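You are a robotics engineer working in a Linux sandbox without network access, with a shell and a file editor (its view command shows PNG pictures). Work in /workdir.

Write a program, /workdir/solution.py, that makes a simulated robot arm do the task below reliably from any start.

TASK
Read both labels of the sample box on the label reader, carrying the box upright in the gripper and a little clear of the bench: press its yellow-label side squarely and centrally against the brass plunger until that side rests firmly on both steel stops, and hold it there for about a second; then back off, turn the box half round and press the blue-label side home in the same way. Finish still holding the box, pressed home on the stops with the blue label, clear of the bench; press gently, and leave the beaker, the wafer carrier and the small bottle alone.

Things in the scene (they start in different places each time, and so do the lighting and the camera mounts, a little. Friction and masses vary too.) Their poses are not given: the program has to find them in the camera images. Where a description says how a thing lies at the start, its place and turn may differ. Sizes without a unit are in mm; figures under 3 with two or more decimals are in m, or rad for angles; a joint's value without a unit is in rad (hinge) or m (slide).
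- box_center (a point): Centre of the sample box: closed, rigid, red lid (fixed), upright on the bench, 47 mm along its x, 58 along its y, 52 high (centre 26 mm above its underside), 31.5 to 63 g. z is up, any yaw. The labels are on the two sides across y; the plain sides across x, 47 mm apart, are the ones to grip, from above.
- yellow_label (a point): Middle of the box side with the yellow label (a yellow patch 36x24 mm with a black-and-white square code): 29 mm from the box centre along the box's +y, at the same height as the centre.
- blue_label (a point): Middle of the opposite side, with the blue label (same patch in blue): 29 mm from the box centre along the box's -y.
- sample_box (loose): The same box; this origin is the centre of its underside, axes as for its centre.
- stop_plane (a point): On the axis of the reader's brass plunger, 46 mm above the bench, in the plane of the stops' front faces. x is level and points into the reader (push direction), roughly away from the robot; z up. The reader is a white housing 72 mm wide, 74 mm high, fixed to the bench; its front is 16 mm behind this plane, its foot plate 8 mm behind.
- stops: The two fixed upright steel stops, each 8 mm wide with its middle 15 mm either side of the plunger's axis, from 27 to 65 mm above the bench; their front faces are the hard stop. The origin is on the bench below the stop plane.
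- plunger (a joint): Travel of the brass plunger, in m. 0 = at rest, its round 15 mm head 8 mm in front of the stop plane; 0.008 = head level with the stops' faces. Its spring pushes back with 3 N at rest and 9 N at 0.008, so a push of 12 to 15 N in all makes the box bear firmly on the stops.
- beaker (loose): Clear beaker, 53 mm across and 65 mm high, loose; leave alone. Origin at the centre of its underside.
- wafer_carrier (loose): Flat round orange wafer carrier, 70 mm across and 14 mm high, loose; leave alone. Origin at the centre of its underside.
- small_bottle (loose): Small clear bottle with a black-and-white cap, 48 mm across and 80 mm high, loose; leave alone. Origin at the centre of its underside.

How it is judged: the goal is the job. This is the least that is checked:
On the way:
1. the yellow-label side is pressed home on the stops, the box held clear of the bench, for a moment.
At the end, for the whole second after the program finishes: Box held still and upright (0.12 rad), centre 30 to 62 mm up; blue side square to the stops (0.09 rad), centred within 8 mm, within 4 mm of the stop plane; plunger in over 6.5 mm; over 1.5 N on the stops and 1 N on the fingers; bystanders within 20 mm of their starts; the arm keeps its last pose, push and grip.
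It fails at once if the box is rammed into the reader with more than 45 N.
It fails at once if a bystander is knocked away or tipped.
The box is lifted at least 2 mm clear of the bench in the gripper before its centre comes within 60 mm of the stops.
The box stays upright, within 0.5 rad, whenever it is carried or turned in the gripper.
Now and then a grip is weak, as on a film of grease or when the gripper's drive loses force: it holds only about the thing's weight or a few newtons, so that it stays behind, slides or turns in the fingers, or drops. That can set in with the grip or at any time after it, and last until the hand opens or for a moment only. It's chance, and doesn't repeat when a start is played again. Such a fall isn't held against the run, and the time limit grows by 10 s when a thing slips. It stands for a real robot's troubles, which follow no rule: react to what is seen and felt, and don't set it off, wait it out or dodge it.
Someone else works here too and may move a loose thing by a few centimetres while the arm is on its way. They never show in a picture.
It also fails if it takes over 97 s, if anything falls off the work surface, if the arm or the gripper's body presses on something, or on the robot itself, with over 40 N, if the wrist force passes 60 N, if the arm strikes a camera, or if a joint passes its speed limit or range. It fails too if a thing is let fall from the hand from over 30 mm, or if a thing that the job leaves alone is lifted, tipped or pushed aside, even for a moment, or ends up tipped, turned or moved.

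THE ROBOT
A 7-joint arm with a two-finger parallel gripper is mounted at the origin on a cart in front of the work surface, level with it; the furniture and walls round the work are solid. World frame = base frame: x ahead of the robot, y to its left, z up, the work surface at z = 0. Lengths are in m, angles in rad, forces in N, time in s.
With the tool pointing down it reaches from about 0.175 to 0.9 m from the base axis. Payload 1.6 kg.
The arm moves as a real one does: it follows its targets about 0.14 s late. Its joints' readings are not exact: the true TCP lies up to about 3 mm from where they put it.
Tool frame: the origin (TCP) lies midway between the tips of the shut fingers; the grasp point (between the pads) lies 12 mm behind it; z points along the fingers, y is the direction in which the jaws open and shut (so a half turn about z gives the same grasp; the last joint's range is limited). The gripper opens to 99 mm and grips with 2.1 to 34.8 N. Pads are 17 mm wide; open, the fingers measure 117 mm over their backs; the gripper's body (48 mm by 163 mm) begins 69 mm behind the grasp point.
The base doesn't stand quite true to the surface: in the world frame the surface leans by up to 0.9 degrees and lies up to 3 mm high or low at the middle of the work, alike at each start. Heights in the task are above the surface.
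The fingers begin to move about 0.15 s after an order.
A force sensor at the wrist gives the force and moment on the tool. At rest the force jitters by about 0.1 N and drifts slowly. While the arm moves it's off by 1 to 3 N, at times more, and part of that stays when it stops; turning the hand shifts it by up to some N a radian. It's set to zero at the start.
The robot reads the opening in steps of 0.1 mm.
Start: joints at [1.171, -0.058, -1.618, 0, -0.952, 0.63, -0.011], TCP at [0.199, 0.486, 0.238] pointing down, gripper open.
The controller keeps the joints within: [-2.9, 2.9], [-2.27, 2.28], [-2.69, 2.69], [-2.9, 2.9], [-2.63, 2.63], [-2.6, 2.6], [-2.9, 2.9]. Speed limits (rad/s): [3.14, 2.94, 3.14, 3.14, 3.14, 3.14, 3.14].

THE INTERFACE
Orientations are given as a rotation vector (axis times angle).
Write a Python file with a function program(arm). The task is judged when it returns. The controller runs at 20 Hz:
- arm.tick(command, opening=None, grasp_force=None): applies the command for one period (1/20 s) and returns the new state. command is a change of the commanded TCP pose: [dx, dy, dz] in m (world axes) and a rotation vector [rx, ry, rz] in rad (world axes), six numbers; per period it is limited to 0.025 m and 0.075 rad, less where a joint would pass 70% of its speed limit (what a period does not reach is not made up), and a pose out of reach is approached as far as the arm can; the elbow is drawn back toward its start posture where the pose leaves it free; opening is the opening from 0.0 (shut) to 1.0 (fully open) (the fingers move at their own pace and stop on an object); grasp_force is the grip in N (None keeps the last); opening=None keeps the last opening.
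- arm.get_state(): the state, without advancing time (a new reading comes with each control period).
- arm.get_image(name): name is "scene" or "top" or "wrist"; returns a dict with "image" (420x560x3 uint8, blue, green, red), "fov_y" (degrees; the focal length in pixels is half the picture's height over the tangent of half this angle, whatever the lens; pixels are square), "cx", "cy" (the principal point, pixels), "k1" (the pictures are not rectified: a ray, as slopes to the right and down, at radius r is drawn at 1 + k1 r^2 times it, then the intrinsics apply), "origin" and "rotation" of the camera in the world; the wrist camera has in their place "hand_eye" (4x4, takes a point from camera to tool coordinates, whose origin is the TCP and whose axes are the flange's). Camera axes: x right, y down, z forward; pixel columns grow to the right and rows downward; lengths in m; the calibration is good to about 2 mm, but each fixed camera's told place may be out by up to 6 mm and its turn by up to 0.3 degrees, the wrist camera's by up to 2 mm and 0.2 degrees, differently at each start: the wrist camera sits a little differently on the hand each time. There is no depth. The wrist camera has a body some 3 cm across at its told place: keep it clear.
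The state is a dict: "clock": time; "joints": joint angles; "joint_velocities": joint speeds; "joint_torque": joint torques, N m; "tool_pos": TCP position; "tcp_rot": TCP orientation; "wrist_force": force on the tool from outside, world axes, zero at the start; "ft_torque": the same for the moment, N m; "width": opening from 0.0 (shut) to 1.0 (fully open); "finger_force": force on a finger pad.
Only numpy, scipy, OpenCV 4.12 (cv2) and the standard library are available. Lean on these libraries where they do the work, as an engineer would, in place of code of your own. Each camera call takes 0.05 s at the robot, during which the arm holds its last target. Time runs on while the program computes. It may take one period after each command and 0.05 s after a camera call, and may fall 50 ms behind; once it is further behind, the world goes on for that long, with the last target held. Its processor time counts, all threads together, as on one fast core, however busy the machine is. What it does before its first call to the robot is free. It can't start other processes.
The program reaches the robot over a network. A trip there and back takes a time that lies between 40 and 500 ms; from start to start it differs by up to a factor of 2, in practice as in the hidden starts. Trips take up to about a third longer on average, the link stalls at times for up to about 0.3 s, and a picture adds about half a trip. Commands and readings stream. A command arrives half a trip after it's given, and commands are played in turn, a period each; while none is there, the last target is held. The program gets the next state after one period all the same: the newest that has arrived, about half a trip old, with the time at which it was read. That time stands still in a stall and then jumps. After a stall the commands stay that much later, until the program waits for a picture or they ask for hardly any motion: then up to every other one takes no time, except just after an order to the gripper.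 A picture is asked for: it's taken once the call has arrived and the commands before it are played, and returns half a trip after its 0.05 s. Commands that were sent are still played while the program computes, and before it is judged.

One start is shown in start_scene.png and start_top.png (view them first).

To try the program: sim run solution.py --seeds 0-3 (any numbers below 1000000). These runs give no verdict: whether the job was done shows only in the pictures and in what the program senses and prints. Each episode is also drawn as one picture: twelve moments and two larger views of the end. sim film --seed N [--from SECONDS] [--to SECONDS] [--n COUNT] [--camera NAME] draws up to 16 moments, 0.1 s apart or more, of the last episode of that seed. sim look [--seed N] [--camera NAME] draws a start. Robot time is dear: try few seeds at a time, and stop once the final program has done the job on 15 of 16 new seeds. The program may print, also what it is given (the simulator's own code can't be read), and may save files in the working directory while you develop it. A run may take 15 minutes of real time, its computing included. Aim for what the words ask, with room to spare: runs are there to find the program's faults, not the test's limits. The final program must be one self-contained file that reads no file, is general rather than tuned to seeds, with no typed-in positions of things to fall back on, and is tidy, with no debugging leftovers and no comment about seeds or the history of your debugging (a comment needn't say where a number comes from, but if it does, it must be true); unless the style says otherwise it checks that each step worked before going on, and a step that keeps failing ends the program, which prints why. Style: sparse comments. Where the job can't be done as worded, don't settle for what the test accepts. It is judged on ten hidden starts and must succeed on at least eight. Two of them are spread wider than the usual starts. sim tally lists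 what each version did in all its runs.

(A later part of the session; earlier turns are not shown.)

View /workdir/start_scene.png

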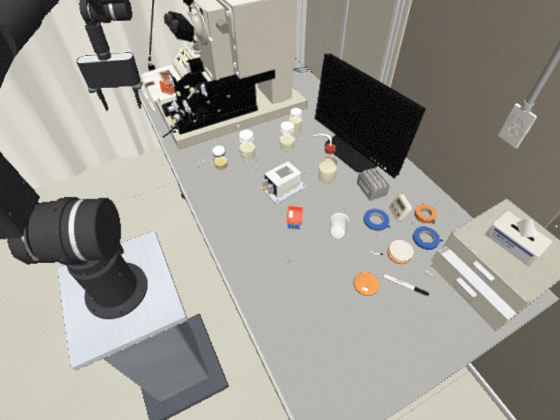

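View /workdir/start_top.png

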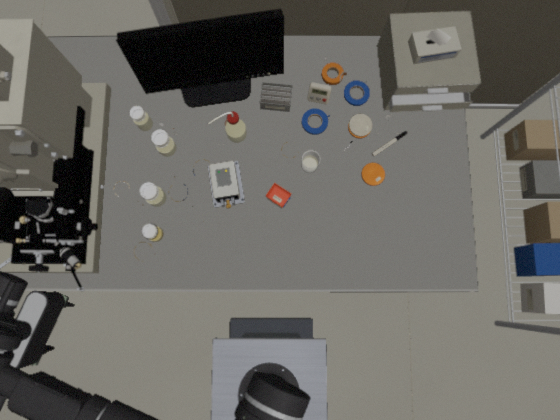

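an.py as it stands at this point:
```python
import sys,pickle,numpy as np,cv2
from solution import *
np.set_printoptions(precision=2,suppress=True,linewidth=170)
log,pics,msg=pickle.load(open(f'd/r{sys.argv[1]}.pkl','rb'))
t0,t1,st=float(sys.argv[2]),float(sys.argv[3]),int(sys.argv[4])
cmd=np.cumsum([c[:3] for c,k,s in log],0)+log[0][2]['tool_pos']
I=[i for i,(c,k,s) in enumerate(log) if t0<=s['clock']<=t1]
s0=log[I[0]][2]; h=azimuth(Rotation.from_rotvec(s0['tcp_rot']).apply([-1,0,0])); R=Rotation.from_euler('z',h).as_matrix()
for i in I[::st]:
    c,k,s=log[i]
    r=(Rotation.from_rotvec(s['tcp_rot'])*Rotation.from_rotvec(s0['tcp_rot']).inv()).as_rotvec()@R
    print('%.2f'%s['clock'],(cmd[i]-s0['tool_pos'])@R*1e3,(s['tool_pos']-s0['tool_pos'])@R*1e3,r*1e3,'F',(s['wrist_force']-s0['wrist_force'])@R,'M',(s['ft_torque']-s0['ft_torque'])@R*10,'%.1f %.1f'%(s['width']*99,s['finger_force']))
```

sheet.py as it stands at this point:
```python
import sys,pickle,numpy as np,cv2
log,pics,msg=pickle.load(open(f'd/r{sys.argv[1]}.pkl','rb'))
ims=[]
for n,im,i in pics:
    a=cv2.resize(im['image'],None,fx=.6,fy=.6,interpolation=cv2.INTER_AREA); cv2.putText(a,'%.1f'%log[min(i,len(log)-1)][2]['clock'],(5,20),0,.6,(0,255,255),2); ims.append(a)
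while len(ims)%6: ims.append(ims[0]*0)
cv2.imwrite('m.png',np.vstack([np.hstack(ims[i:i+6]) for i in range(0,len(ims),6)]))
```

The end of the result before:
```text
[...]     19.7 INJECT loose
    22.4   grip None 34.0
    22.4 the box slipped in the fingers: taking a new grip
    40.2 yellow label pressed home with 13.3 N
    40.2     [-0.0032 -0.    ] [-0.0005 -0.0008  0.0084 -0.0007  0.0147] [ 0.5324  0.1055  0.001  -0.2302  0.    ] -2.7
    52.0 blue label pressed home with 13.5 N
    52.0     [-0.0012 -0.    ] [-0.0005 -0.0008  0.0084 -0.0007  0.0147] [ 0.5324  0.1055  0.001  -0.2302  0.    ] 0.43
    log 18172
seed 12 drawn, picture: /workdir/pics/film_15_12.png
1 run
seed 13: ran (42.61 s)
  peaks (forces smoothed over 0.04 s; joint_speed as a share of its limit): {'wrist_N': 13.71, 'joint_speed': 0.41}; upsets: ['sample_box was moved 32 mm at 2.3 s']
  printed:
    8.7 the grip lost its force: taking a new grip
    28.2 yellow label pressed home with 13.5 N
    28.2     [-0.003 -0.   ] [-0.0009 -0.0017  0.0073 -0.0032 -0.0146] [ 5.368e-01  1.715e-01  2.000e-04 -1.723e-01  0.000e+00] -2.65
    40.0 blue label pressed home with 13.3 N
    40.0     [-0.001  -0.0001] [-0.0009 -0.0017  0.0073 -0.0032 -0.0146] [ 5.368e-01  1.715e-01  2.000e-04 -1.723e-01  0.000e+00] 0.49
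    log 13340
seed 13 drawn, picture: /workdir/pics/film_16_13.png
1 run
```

```bash
cd /workdir; python3 an.py 13340 7.5 12 2 | cut -c1-170; python3 an.py 21610 58.3 66 3; python3 sheet.py 18172; cp m.png m2.png;  python3 sheet.py 21610
```

View /workdir/m.png

View /workdir/m2.png

```text
7.50 [  0.18  -0.3  -16.16] [0. 0. 0.] [0. 0. 0.] F [0. 0. 0.] M [0. 0. 0.] 68.0 0.0
7.60 [  0.18  -0.3  -16.84] [-0.05 -0.02 -5.55] [-0.13  0.24  0.03] F [-0.06 -0.47 -0.09] M [ 0.04 -0.1  -0.01] 68.0 0.0
7.70 [  0.18  -0.3  -16.84] [  0.     0.   -10.84] [-0.07  0.12  0.02] F [ 0.28  0.09 -0.72] M [ 0.07 -0.12 -0.04] 68.0 0.0
7.80 [  0.18  -0.3  -16.84] [ -0.33  -0.15 -15.02] [-0.46  1.03 -0.04] F [-0.17  0.25 -0.42] M [ 0.17 -0.11  0.02] 68.0 0.0
7.89 [  0.18  -0.3  -16.84] [ -0.36  -0.16 -16.35] [-0.49  1.11 -0.07] F [-0.2  -0.06 -0.69] M [-0.04 -0.07 -0.13] 68.0 0.0
8.00 [  0.18  -0.3  -16.84] [  0.05   0.06 -16.33] [ 0.12  0.02 -0.07] F [-0.13 -0.18 -0.55] M [ 0.03 -0.07  0.02] 68.0 0.0
8.09 [  0.18  -0.3  -16.84] [  0.15   0.13 -16.23] [ 0.28 -0.3  -0.05] F [-0.21 -0.2  -0.44] M [ 0.17 -0.03 -0.07] 68.0 0.0
8.19 [  0.18  -0.3  -16.84] [  0.22   0.17 -16.15] [ 0.4  -0.53 -0.02] F [-0.24 -0.09 -0.3 ] M [ 0.22 -0.09 -0.07] 66.0 0.0
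8.29 [  0.18  -0.3  -16.84] [  0.26   0.2  -16.09] [ 0.52 -0.63 -0.13] F [-0.86 -0.32  1.1 ] M [-0.4   0.63  0.18] 46.4 34.0
8.39 [  0.18  -0.3  -16.84] [  0.29   0.23 -16.09] [ 0.56 -0.74 -0.07] F [-0.13 -0.03 -0.51] M [ 0.05  0.   -0.01] 46.4 34.0
8.65 [  0.18  -0.3  -16.84] [  0.28   0.22 -16.11] [ 0.57 -0.77 -0.09] F [-0.1  -0.12  0.07] M [-0.35 -0.04  0.03] 46.5 6.0
8.75 [  0.18  -0.3  -16.13] [  0.31   0.23 -16.1 ] [ 0.61 -0.84 -0.11] F [ 0.07 -0.21  0.14] M [-0.35 -0.08  0.04] 46.5 6.0
9.00 [  0.18  -0.3  -16.13] [  0.3    0.22 -15.67] [ 0.67 -0.96 -0.11] F [-0.09  0.   -0.8 ] M [ 0.05 -0.11  0.1 ] 46.5 6.0
9.10 [  0.18  -0.3  -16.13] [  0.29   0.22 -15.63] [ 0.66 -0.91 -0.13] F [ 0.05 -0.04 -0.97] M [ 0.09 -0.19 -0.1 ] 46.5 6.0
9.20 [  0.18  -0.3  -16.23] [  0.18   0.17 -15.63] [ 0.52 -0.64 -0.09] F [-0.13 -0.06 -1.06] M [ 0.14 -0.11  0.02] 46.5 6.0
9.30 [  0.18  -0.3  -16.62] [  0.1    0.12 -15.64] [ 0.41 -0.43 -0.12] F [ 0.02 -0.06 -1.15] M [ 0.1  -0.03 -0.19] 46.5 6.0
9.39 [  0.18  -0.3  -17.01] [  0.12   0.12 -15.63] [ 0.41 -0.47 -0.1 ] F [-0.01 -0.18 -0.99] M [ 0.07 -0.01 -0.02] 46.5 6.0
9.50 [  0.18  -0.3  -17.4 ] [  0.1    0.11 -15.66] [ 0.37 -0.41 -0.09] F [ 0.1  -0.13 -1.1 ] M [ 0.08 -0.04  0.01] 46.5 6.0
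9.60 [  0.18  -0.3  -17.79] [ -0.03   0.05 -15.94] [ 0.12  0.1  -0.11] F [ 0.05 -0.05 -0.82] M [ 0.1  -0.08  0.02] 46.5 6.0
9.69 [  0.18  -0.3  -18.18] [  0.05   0.09 -16.31] [ 0.15  0.05 -0.11] F [ 0.   -0.28  0.2 ] M [-0.39  0.05 -0.01] 46.5 6.0
9.80 [  0.18  -0.3  -18.57] [  0.18   0.16 -16.83] [ 0.32 -0.3  -0.09] F [ 0.08 -0.28  0.38] M [-0.44 -0.18  0.01] 46.5 6.0
9.89 [  0.18  -0.3  -18.97] [  0.17   0.15 -17.32] [ 0.33 -0.34 -0.09] F [ 0.19 -0.07  0.21] M [-0.31 -0.03 -0.13] 46.5 6.0
10.00 [  0.18  -0.3  -19.36] [  0.16   0.15 -17.83] [ 0.36 -0.37 -0.08] F [ 0.05 -0.08  0.21] M [-0.22 -0.04 -0.04] 46.5 6.0
10.09 [  0.18  -0.3  -19.75] [  0.17   0.13 -18.23] [ 0.34 -0.38 -0.13] F [ 0.04 -0.04  0.06] M [-0.34 -0.02  0.04] 46.5 6.0
10.20 [  0.18  -0.3  -20.14] [  0.15   0.14 -18.68] [ 0.36 -0.36 -0.13] F [-0.06  0.01 -0.08] M [-0.25 -0.11  0.05] 46.5 6.0
10.29 [  0.18  -0.3  -20.53] [  0.15   0.14 -19.04] [ 0.38 -0.38 -0.11] F [-0.12 -0.03  0.11] M [-0.2  -0.08 -0.01] 46.5 6.0
10.39 [  0.18  -0.3  -20.92] [  0.14   0.15 -19.45] [ 0.38 -0.36 -0.11] F [-0.04 -0.2   0.19] M [-0.31 -0.05 -0.07] 46.5 6.0
10.49 [  0.18  -0.3  -21.31] [  0.15   0.13 -19.84] [ 0.37 -0.38 -0.13] F [-0.01 -0.23  0.2 ] M [-0.33  0.06 -0.11] 46.5 6.0
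10.60 [  0.18  -0.3  -21.7 ] [  0.14   0.13 -20.27] [ 0.35 -0.36 -0.11] F [ 0.18 -0.35  0.06] M [-0.18 -0.09 -0.09] 46.5 6.0
10.70 [  0.18  -0.3  -22.  ] [  0.14   0.16 -20.66] [ 0.39 -0.39 -0.07] F [ 0.09 -0.09  0.16] M [-0.42 -0.01  0.08] 46.5 6.0
10.80 [  0.18  -0.3  -22.  ] [  0.12   0.11 -21.06] [ 0.33 -0.33 -0.12] F [ 0.   -0.11 -0.31] M [-0.31  0.05  0.13] 46.5 6.0
10.88 [  0.18  -0.3  -22.  ] [  0.13   0.13 -21.29] [ 0.35 -0.33 -0.14] F [-0.01  0.04 -0.15] M [-0.17 -0.06  0.03] 46.5 6.0
11.00 [  0.18  -0.3  -22.  ] [  0.11   0.12 -21.41] [ 0.34 -0.3  -0.12] F [ 0.11  0.26 -0.64] M [ 0.09 -0.11  0.07] 59.0 0.0
11.10 [  0.18  -0.3  -21.6 ] [  0.09   0.11 -21.44] [ 0.3  -0.28 -0.08] F [ 0.05  0.15 -0.58] M [ 0.04 -0.03 -0.01] 67.0 0.0
11.20 [  0.18  -0.3  -16.16] [  0.11   0.11 -21.43] [ 0.33 -0.32 -0.13] F [ 0.13  0.16 -0.71] M [ 0.19 -0.05 -0.02] 67.9 0.0
11.30 [ 0.18 -0.3  -3.33] [  0.15   0.14 -21.31] [ 0.43 -0.5  -0.12] F [ 0.12  0.38 -0.57] M [ 0.06 -0.14  0.07] 68.0 0.0
11.40 [ 0.18 -0.3  11.6 ] [ -1.08  -0.52 -18.42] [-1.26  2.65 -0.11] F [ 0.12 -0.03 -1.15] M [ 0.14  0.11 -0.24] 68.0 0.0
11.50 [ 0.18 -0.3  26.53] [-1.18 -0.57 -8.24] [-1.57  3.21 -0.11] F [-0.53  0.09 -1.92] M [0.05 0.09 0.02] 68.0 0.0
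11.60 [ 0.18 -0.3  41.46] [0.25 0.2  7.15] [ 0.42 -0.46 -0.12] F [-0.21  0.   -0.88] M [ 0.18 -0.06 -0.05] 68.0 0.0
11.69 [ 0.18 -0.3  54.28] [ 1.01  0.61 21.76] [ 1.66 -2.77 -0.08] F [ 0.38 -0.62 -0.68] M [ 0.1  -0.07 -0.15] 68.0 0.0
11.79 [ 0.18 -0.3  59.72] [ 0.95  0.59 36.64] [ 1.72 -2.84 -0.07] F [-0.18  0.12 -0.11] M [ 0.12  0.11 -0.01] 68.0 0.0
11.90 [ 0.18 -0.3  60.12] [ 1.06  0.63 50.83] [ 1.86 -3.12 -0.1 ] F [ 0.19  0.05 -0.57] M [0.08 0.03 0.09] 68.0 0.0
11.99 [ 0.18 -0.3  60.12] [ 1.35  0.82 58.36] [ 2.38 -4.03 -0.09] F [ 0.69 -0.   -0.57] M [ 0.01 -0.09  0.07] 68.0 0.0
58.33 [ 5.8  -0.62  0.77] [0. 0. 0.] [0. 0. 0.] F [0. 0. 0.] M [0. 0. 0.] 46.4 34.0
58.49 [ 5.86 -0.62  0.77] [-0.01  0.01 -0.1 ] [ 0.04  0.57 -0.04] F [-0.17  0.25  0.28] M [-0.09  0.12 -0.16] 46.4 34.0
58.63 [ 5.91 -0.62  0.77] [-0.03  0.01 -0.11] [ 0.05  0.86 -0.01] F [-0.3   0.25  0.39] M [-0.08  0.34 -0.06] 46.4 34.0
58.78 [ 5.95 -0.62  0.77] [ 3.31 -0.17  0.28] [-0.53 -8.21 -0.1 ] F [10.33  0.43 -3.47] M [  1.55 -16.    -0.25] 46.5 34.0
59.12 [ 4.38 -0.62  0.77] [ 5.95 -0.17  1.32] [ -0.88 -14.13   0.13] F [ 8.48  0.86 -3.45] M [  1.17 -14.77  -0.15] 46.5 34.0
59.28 [-5.35 -0.63  0.77] [ 5.87 -0.16  1.32] [ -1.   -15.88   0.15] F [ 9.01  0.72 -2.83] M [  0.8  -15.51  -0.27] 46.5 34.0
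59.42 [-16.66  -0.63   0.77] [1.54 0.09 1.62] [ -1.43 -22.27   0.76] F [13.12  0.64 -2.93] M [  0.87 -22.59  -0.14] 46.5 34.0
59.58 [-27.97  -0.64   0.77] [-11.07   0.14   2.19] [ -1.22 -19.03   0.79] F [13.02  0.73 -3.4 ] M [  0.89 -22.11  -0.22] 46.5 34.0
59.73 [-39.28  -0.65   0.77] [-23.57  -0.11   2.17] [ -1.13 -17.62   0.37] F [13.04  1.17 -2.65] M [  0.75 -22.19  -0.2 ] 46.5 34.0
59.88 [-50.27  -0.65   0.77] [-35.32  -0.24   1.71] [ -1.02 -16.13   0.12] F [12.55  0.61 -2.75] M [  0.71 -22.16  -0.07] 46.5 34.0
60.03 [-54.36  -0.66   0.77] [-46.07  -0.28   1.6 ] [ -0.99 -15.54   0.08] F [13.    0.97 -2.76] M [  0.83 -22.2   -0.23] 46.5 34.0
60.17 [-54.36  -0.66   0.77] [-52.59  -0.27   1.91] [ -0.99 -15.6    0.03] F [12.5   0.67 -2.66] M [  0.86 -22.1   -0.08] 46.5 34.0
60.33 [-54.36  -0.66   0.77] [-53.4   -0.31   1.82] [ -1.03 -16.12   0.07] F [12.78  0.35 -2.78] M [  0.72 -22.17  -0.16] 46.5 34.0
60.58 [-54.36  -0.66   0.38] [-53.93  -0.28   1.29] [ -0.96 -15.06   0.1 ] F [12.81  0.66 -2.64] M [  0.72 -22.23  -0.22] 46.5 34.0
60.78 [-54.36  -0.66  -0.8 ] [-54.12  -0.27   1.14] [ -0.92 -14.76   0.1 ] F [12.78  0.45 -2.65] M [  0.64 -22.25  -0.21] 46.5 34.0
60.92 [-54.36  -0.66  -1.98] [-54.35  -0.24   0.94] [ -0.89 -14.34   0.09] F [12.65  0.38 -2.52] M [  0.76 -22.22  -0.26] 46.5 34.0
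61.08 [-54.36  -0.66  -3.16] [-54.33  -0.27  -0.09] [ -0.91 -14.51   0.06] F [12.92  0.26 -2.74] M [  0.78 -22.3   -0.17] 46.5 34.0
61.23 [-54.36  -0.66  -4.34] [-54.27  -0.26  -1.34] [ -0.92 -14.57   0.1 ] F [13.    0.49 -2.82] M [  0.91 -22.23  -0.25] 46.5 34.0
61.38 [-54.36  -0.66  -5.53] [-54.19  -0.26  -2.61] [ -0.93 -14.74   0.1 ] F [12.72  0.65 -2.71] M [  0.87 -22.22  -0.12] 46.5 34.0
61.53 [-54.36  -0.66  -6.71] [-54.15  -0.27  -3.77] [ -0.94 -14.86   0.1 ] F [12.98  0.19 -2.83] M [  0.76 -22.16  -0.3 ] 46.5 34.0
61.67 [-54.36  -0.66  -7.89] [-54.11  -0.28  -4.87] [ -0.95 -14.95   0.06] F [13.    0.24 -2.59] M [  0.7  -22.14  -0.21] 46.5 34.0
61.83 [-54.36  -0.66  -9.07] [-54.11  -0.27  -6.13] [ -0.93 -14.95   0.08] F [13.22  0.39 -2.79] M [  0.76 -22.02  -0.11] 46.5 34.0
61.98 [-54.36  -0.66 -10.25] [-54.1   -0.27  -7.3 ] [ -0.95 -14.97   0.1 ] F [12.87  0.5  -2.7 ] M [  0.8  -22.16  -0.15] 46.5 34.0
62.13 [-54.36  -0.66 -11.43] [-54.09  -0.26  -8.48] [ -0.93 -14.99   0.1 ] F [13.27  0.6  -2.87] M [  0.82 -22.21  -0.15] 46.5 34.0
62.27 [-54.36  -0.66 -12.61] [-54.09  -0.27  -9.6 ] [ -0.95 -14.98   0.1 ] F [12.91  0.86 -2.75] M [  0.72 -22.14  -0.11] 46.5 34.0
62.43 [-54.36  -0.66 -13.79] [-54.1   -0.29 -10.85] [ -0.97 -14.96   0.1 ] F [12.79  0.51 -2.8 ] M [  0.85 -22.28  -0.18] 46.5 34.0
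62.58 [-54.36  -0.66 -14.98] [-54.08  -0.34 -12.02] [ -1.04 -15.     0.07] F [12.65  0.4  -2.91] M [  0.8  -22.25  -0.06] 46.5 34.0
62.73 [-54.36  -0.66 -16.16] [-54.08  -0.35 -13.13] [ -1.05 -15.     0.05] F [12.63  0.59 -2.82] M [  0.8  -22.39  -0.11] 46.5 34.0
62.88 [-54.36  -0.66 -17.34] [-54.08  -0.36 -14.31] [ -1.06 -15.02   0.06] F [12.63  0.61 -2.68] M [  0.78 -22.24  -0.15] 46.5 34.0
63.02 [-54.36  -0.66 -18.52] [-54.11  -0.35 -15.5 ] [ -1.04 -14.97   0.08] F [12.7   0.56 -3.03] M [  0.93 -22.18  -0.16] 46.5 34.0
63.17 [-54.36  -0.66 -19.7 ] [-54.1   -0.35 -16.69] [ -1.03 -14.96   0.03] F [12.54  0.63 -2.69] M [  0.67 -22.21  -0.14] 46.5 34.0
63.33 [-54.36  -0.66 -20.88] [-54.12  -0.35 -17.88] [ -1.05 -14.94   0.06] F [12.76  0.58 -2.67] M [  0.79 -22.12  -0.  ] 46.5 34.0
63.48 [-54.36  -0.66 -22.06] [-54.1   -0.35 -19.11] [ -1.03 -14.98   0.04] F [12.89  0.44 -2.59] M [  0.86 -22.18  -0.09] 46.5 34.0
63.63 [-54.36  -0.66 -23.24] [-54.03  -0.37 -20.08] [ -1.05 -15.     0.03] F [12.36  0.39 -0.35] M [  0.56 -21.72  -0.31] 46.5 34.0
63.78 [-54.36  -0.66 -24.03] [-53.86  -0.37 -21.13] [ -1.08 -15.47   0.07] F [12.17  1.1   0.37] M [  1.36 -21.65  -0.27] 46.6 34.0
63.92 [-54.36  -0.66 -20.15] [-53.72  -0.38 -22.13] [ -1.09 -15.73   0.05] F [12.27  1.21  1.67] M [  1.96 -21.41  -0.32] 46.6 2.1
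64.08 [-54.36  -0.66 -20.15] [-54.03  -0.37 -21.56] [ -1.09 -15.3    0.05] F [12.91  0.51 -2.85] M [  0.84 -22.19  -0.18] 46.4 33.9
64.23 [-54.36  -0.66 -20.15] [-54.51  -0.31 -20.41] [ -1.   -14.54   0.05] F [12.54  0.52 -2.29] M [  0.83 -22.11  -0.27] 65.4 0.0
64.38 [-54.36  -0.66 -14.63] [-54.35  -0.33 -19.97] [ -1.02 -14.63   0.08] F [12.69  0.51 -2.54] M [  0.72 -22.08  -0.16] 67.9 0.0
64.53 [-54.36  -0.66   4.54] [-54.71  -0.3  -18.65] [ -0.93 -13.4    0.08] F [12.62  0.3  -2.87] M [  0.79 -22.23  -0.11] 68.0 0.0
64.67 [-54.36  -0.66  25.71] [-55.3   -0.27  -8.62] [ -0.77 -11.43   0.04] F [12.75  0.7  -3.04] M [  0.64 -22.05  -0.16] 68.0 0.0
64.83 [-54.36  -0.66  46.49] [-53.54  -0.41  13.96] [ -1.15 -16.32   0.04] F [12.63 -0.3  -2.26] M [  0.71 -21.92  -0.12] 68.0 0.0
64.98 [-54.36  -0.66  57.07] [-53.29  -0.41  35.39] [ -1.23 -17.4    0.05] F [12.41  0.3  -1.6 ] M [  0.68 -22.05  -0.22] 68.0 0.0
65.13 [-54.36  -0.66  57.45] [-52.97  -0.45  52.69] [ -1.32 -18.37   0.07] F [12.72  0.52 -1.78] M [  0.93 -22.13  -0.17] 68.0 0.0
65.28 [-54.36  -0.66  57.45] [-53.48  -0.39  57.87] [ -1.19 -16.95   0.07] F [12.9   0.6  -2.29] M [  0.94 -22.11  -0.21] 68.0 0.0
65.58 [-54.36  -0.66  57.45] [-54.45  -0.34  57.51] [ -0.97 -13.9    0.04] F [13.03  0.65 -2.44] M [  0.77 -22.2   -0.17] 68.0 0.0
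65.73 [-61.38  -1.59  41.43] [-54.47  -0.34  57.49] [ -0.98 -13.87   0.05] F [12.96  0.75 -2.25] M [  0.85 -22.22  -0.05] 68.0 0.0
65.88 [-64.89  -2.06  33.42] [-56.92  -0.67  49.31] [ -1.27 -17.62  -2.77] F [12.48  0.62 -2.13] M [  0.75 -22.57  -0.17] 68.0 0.0
```

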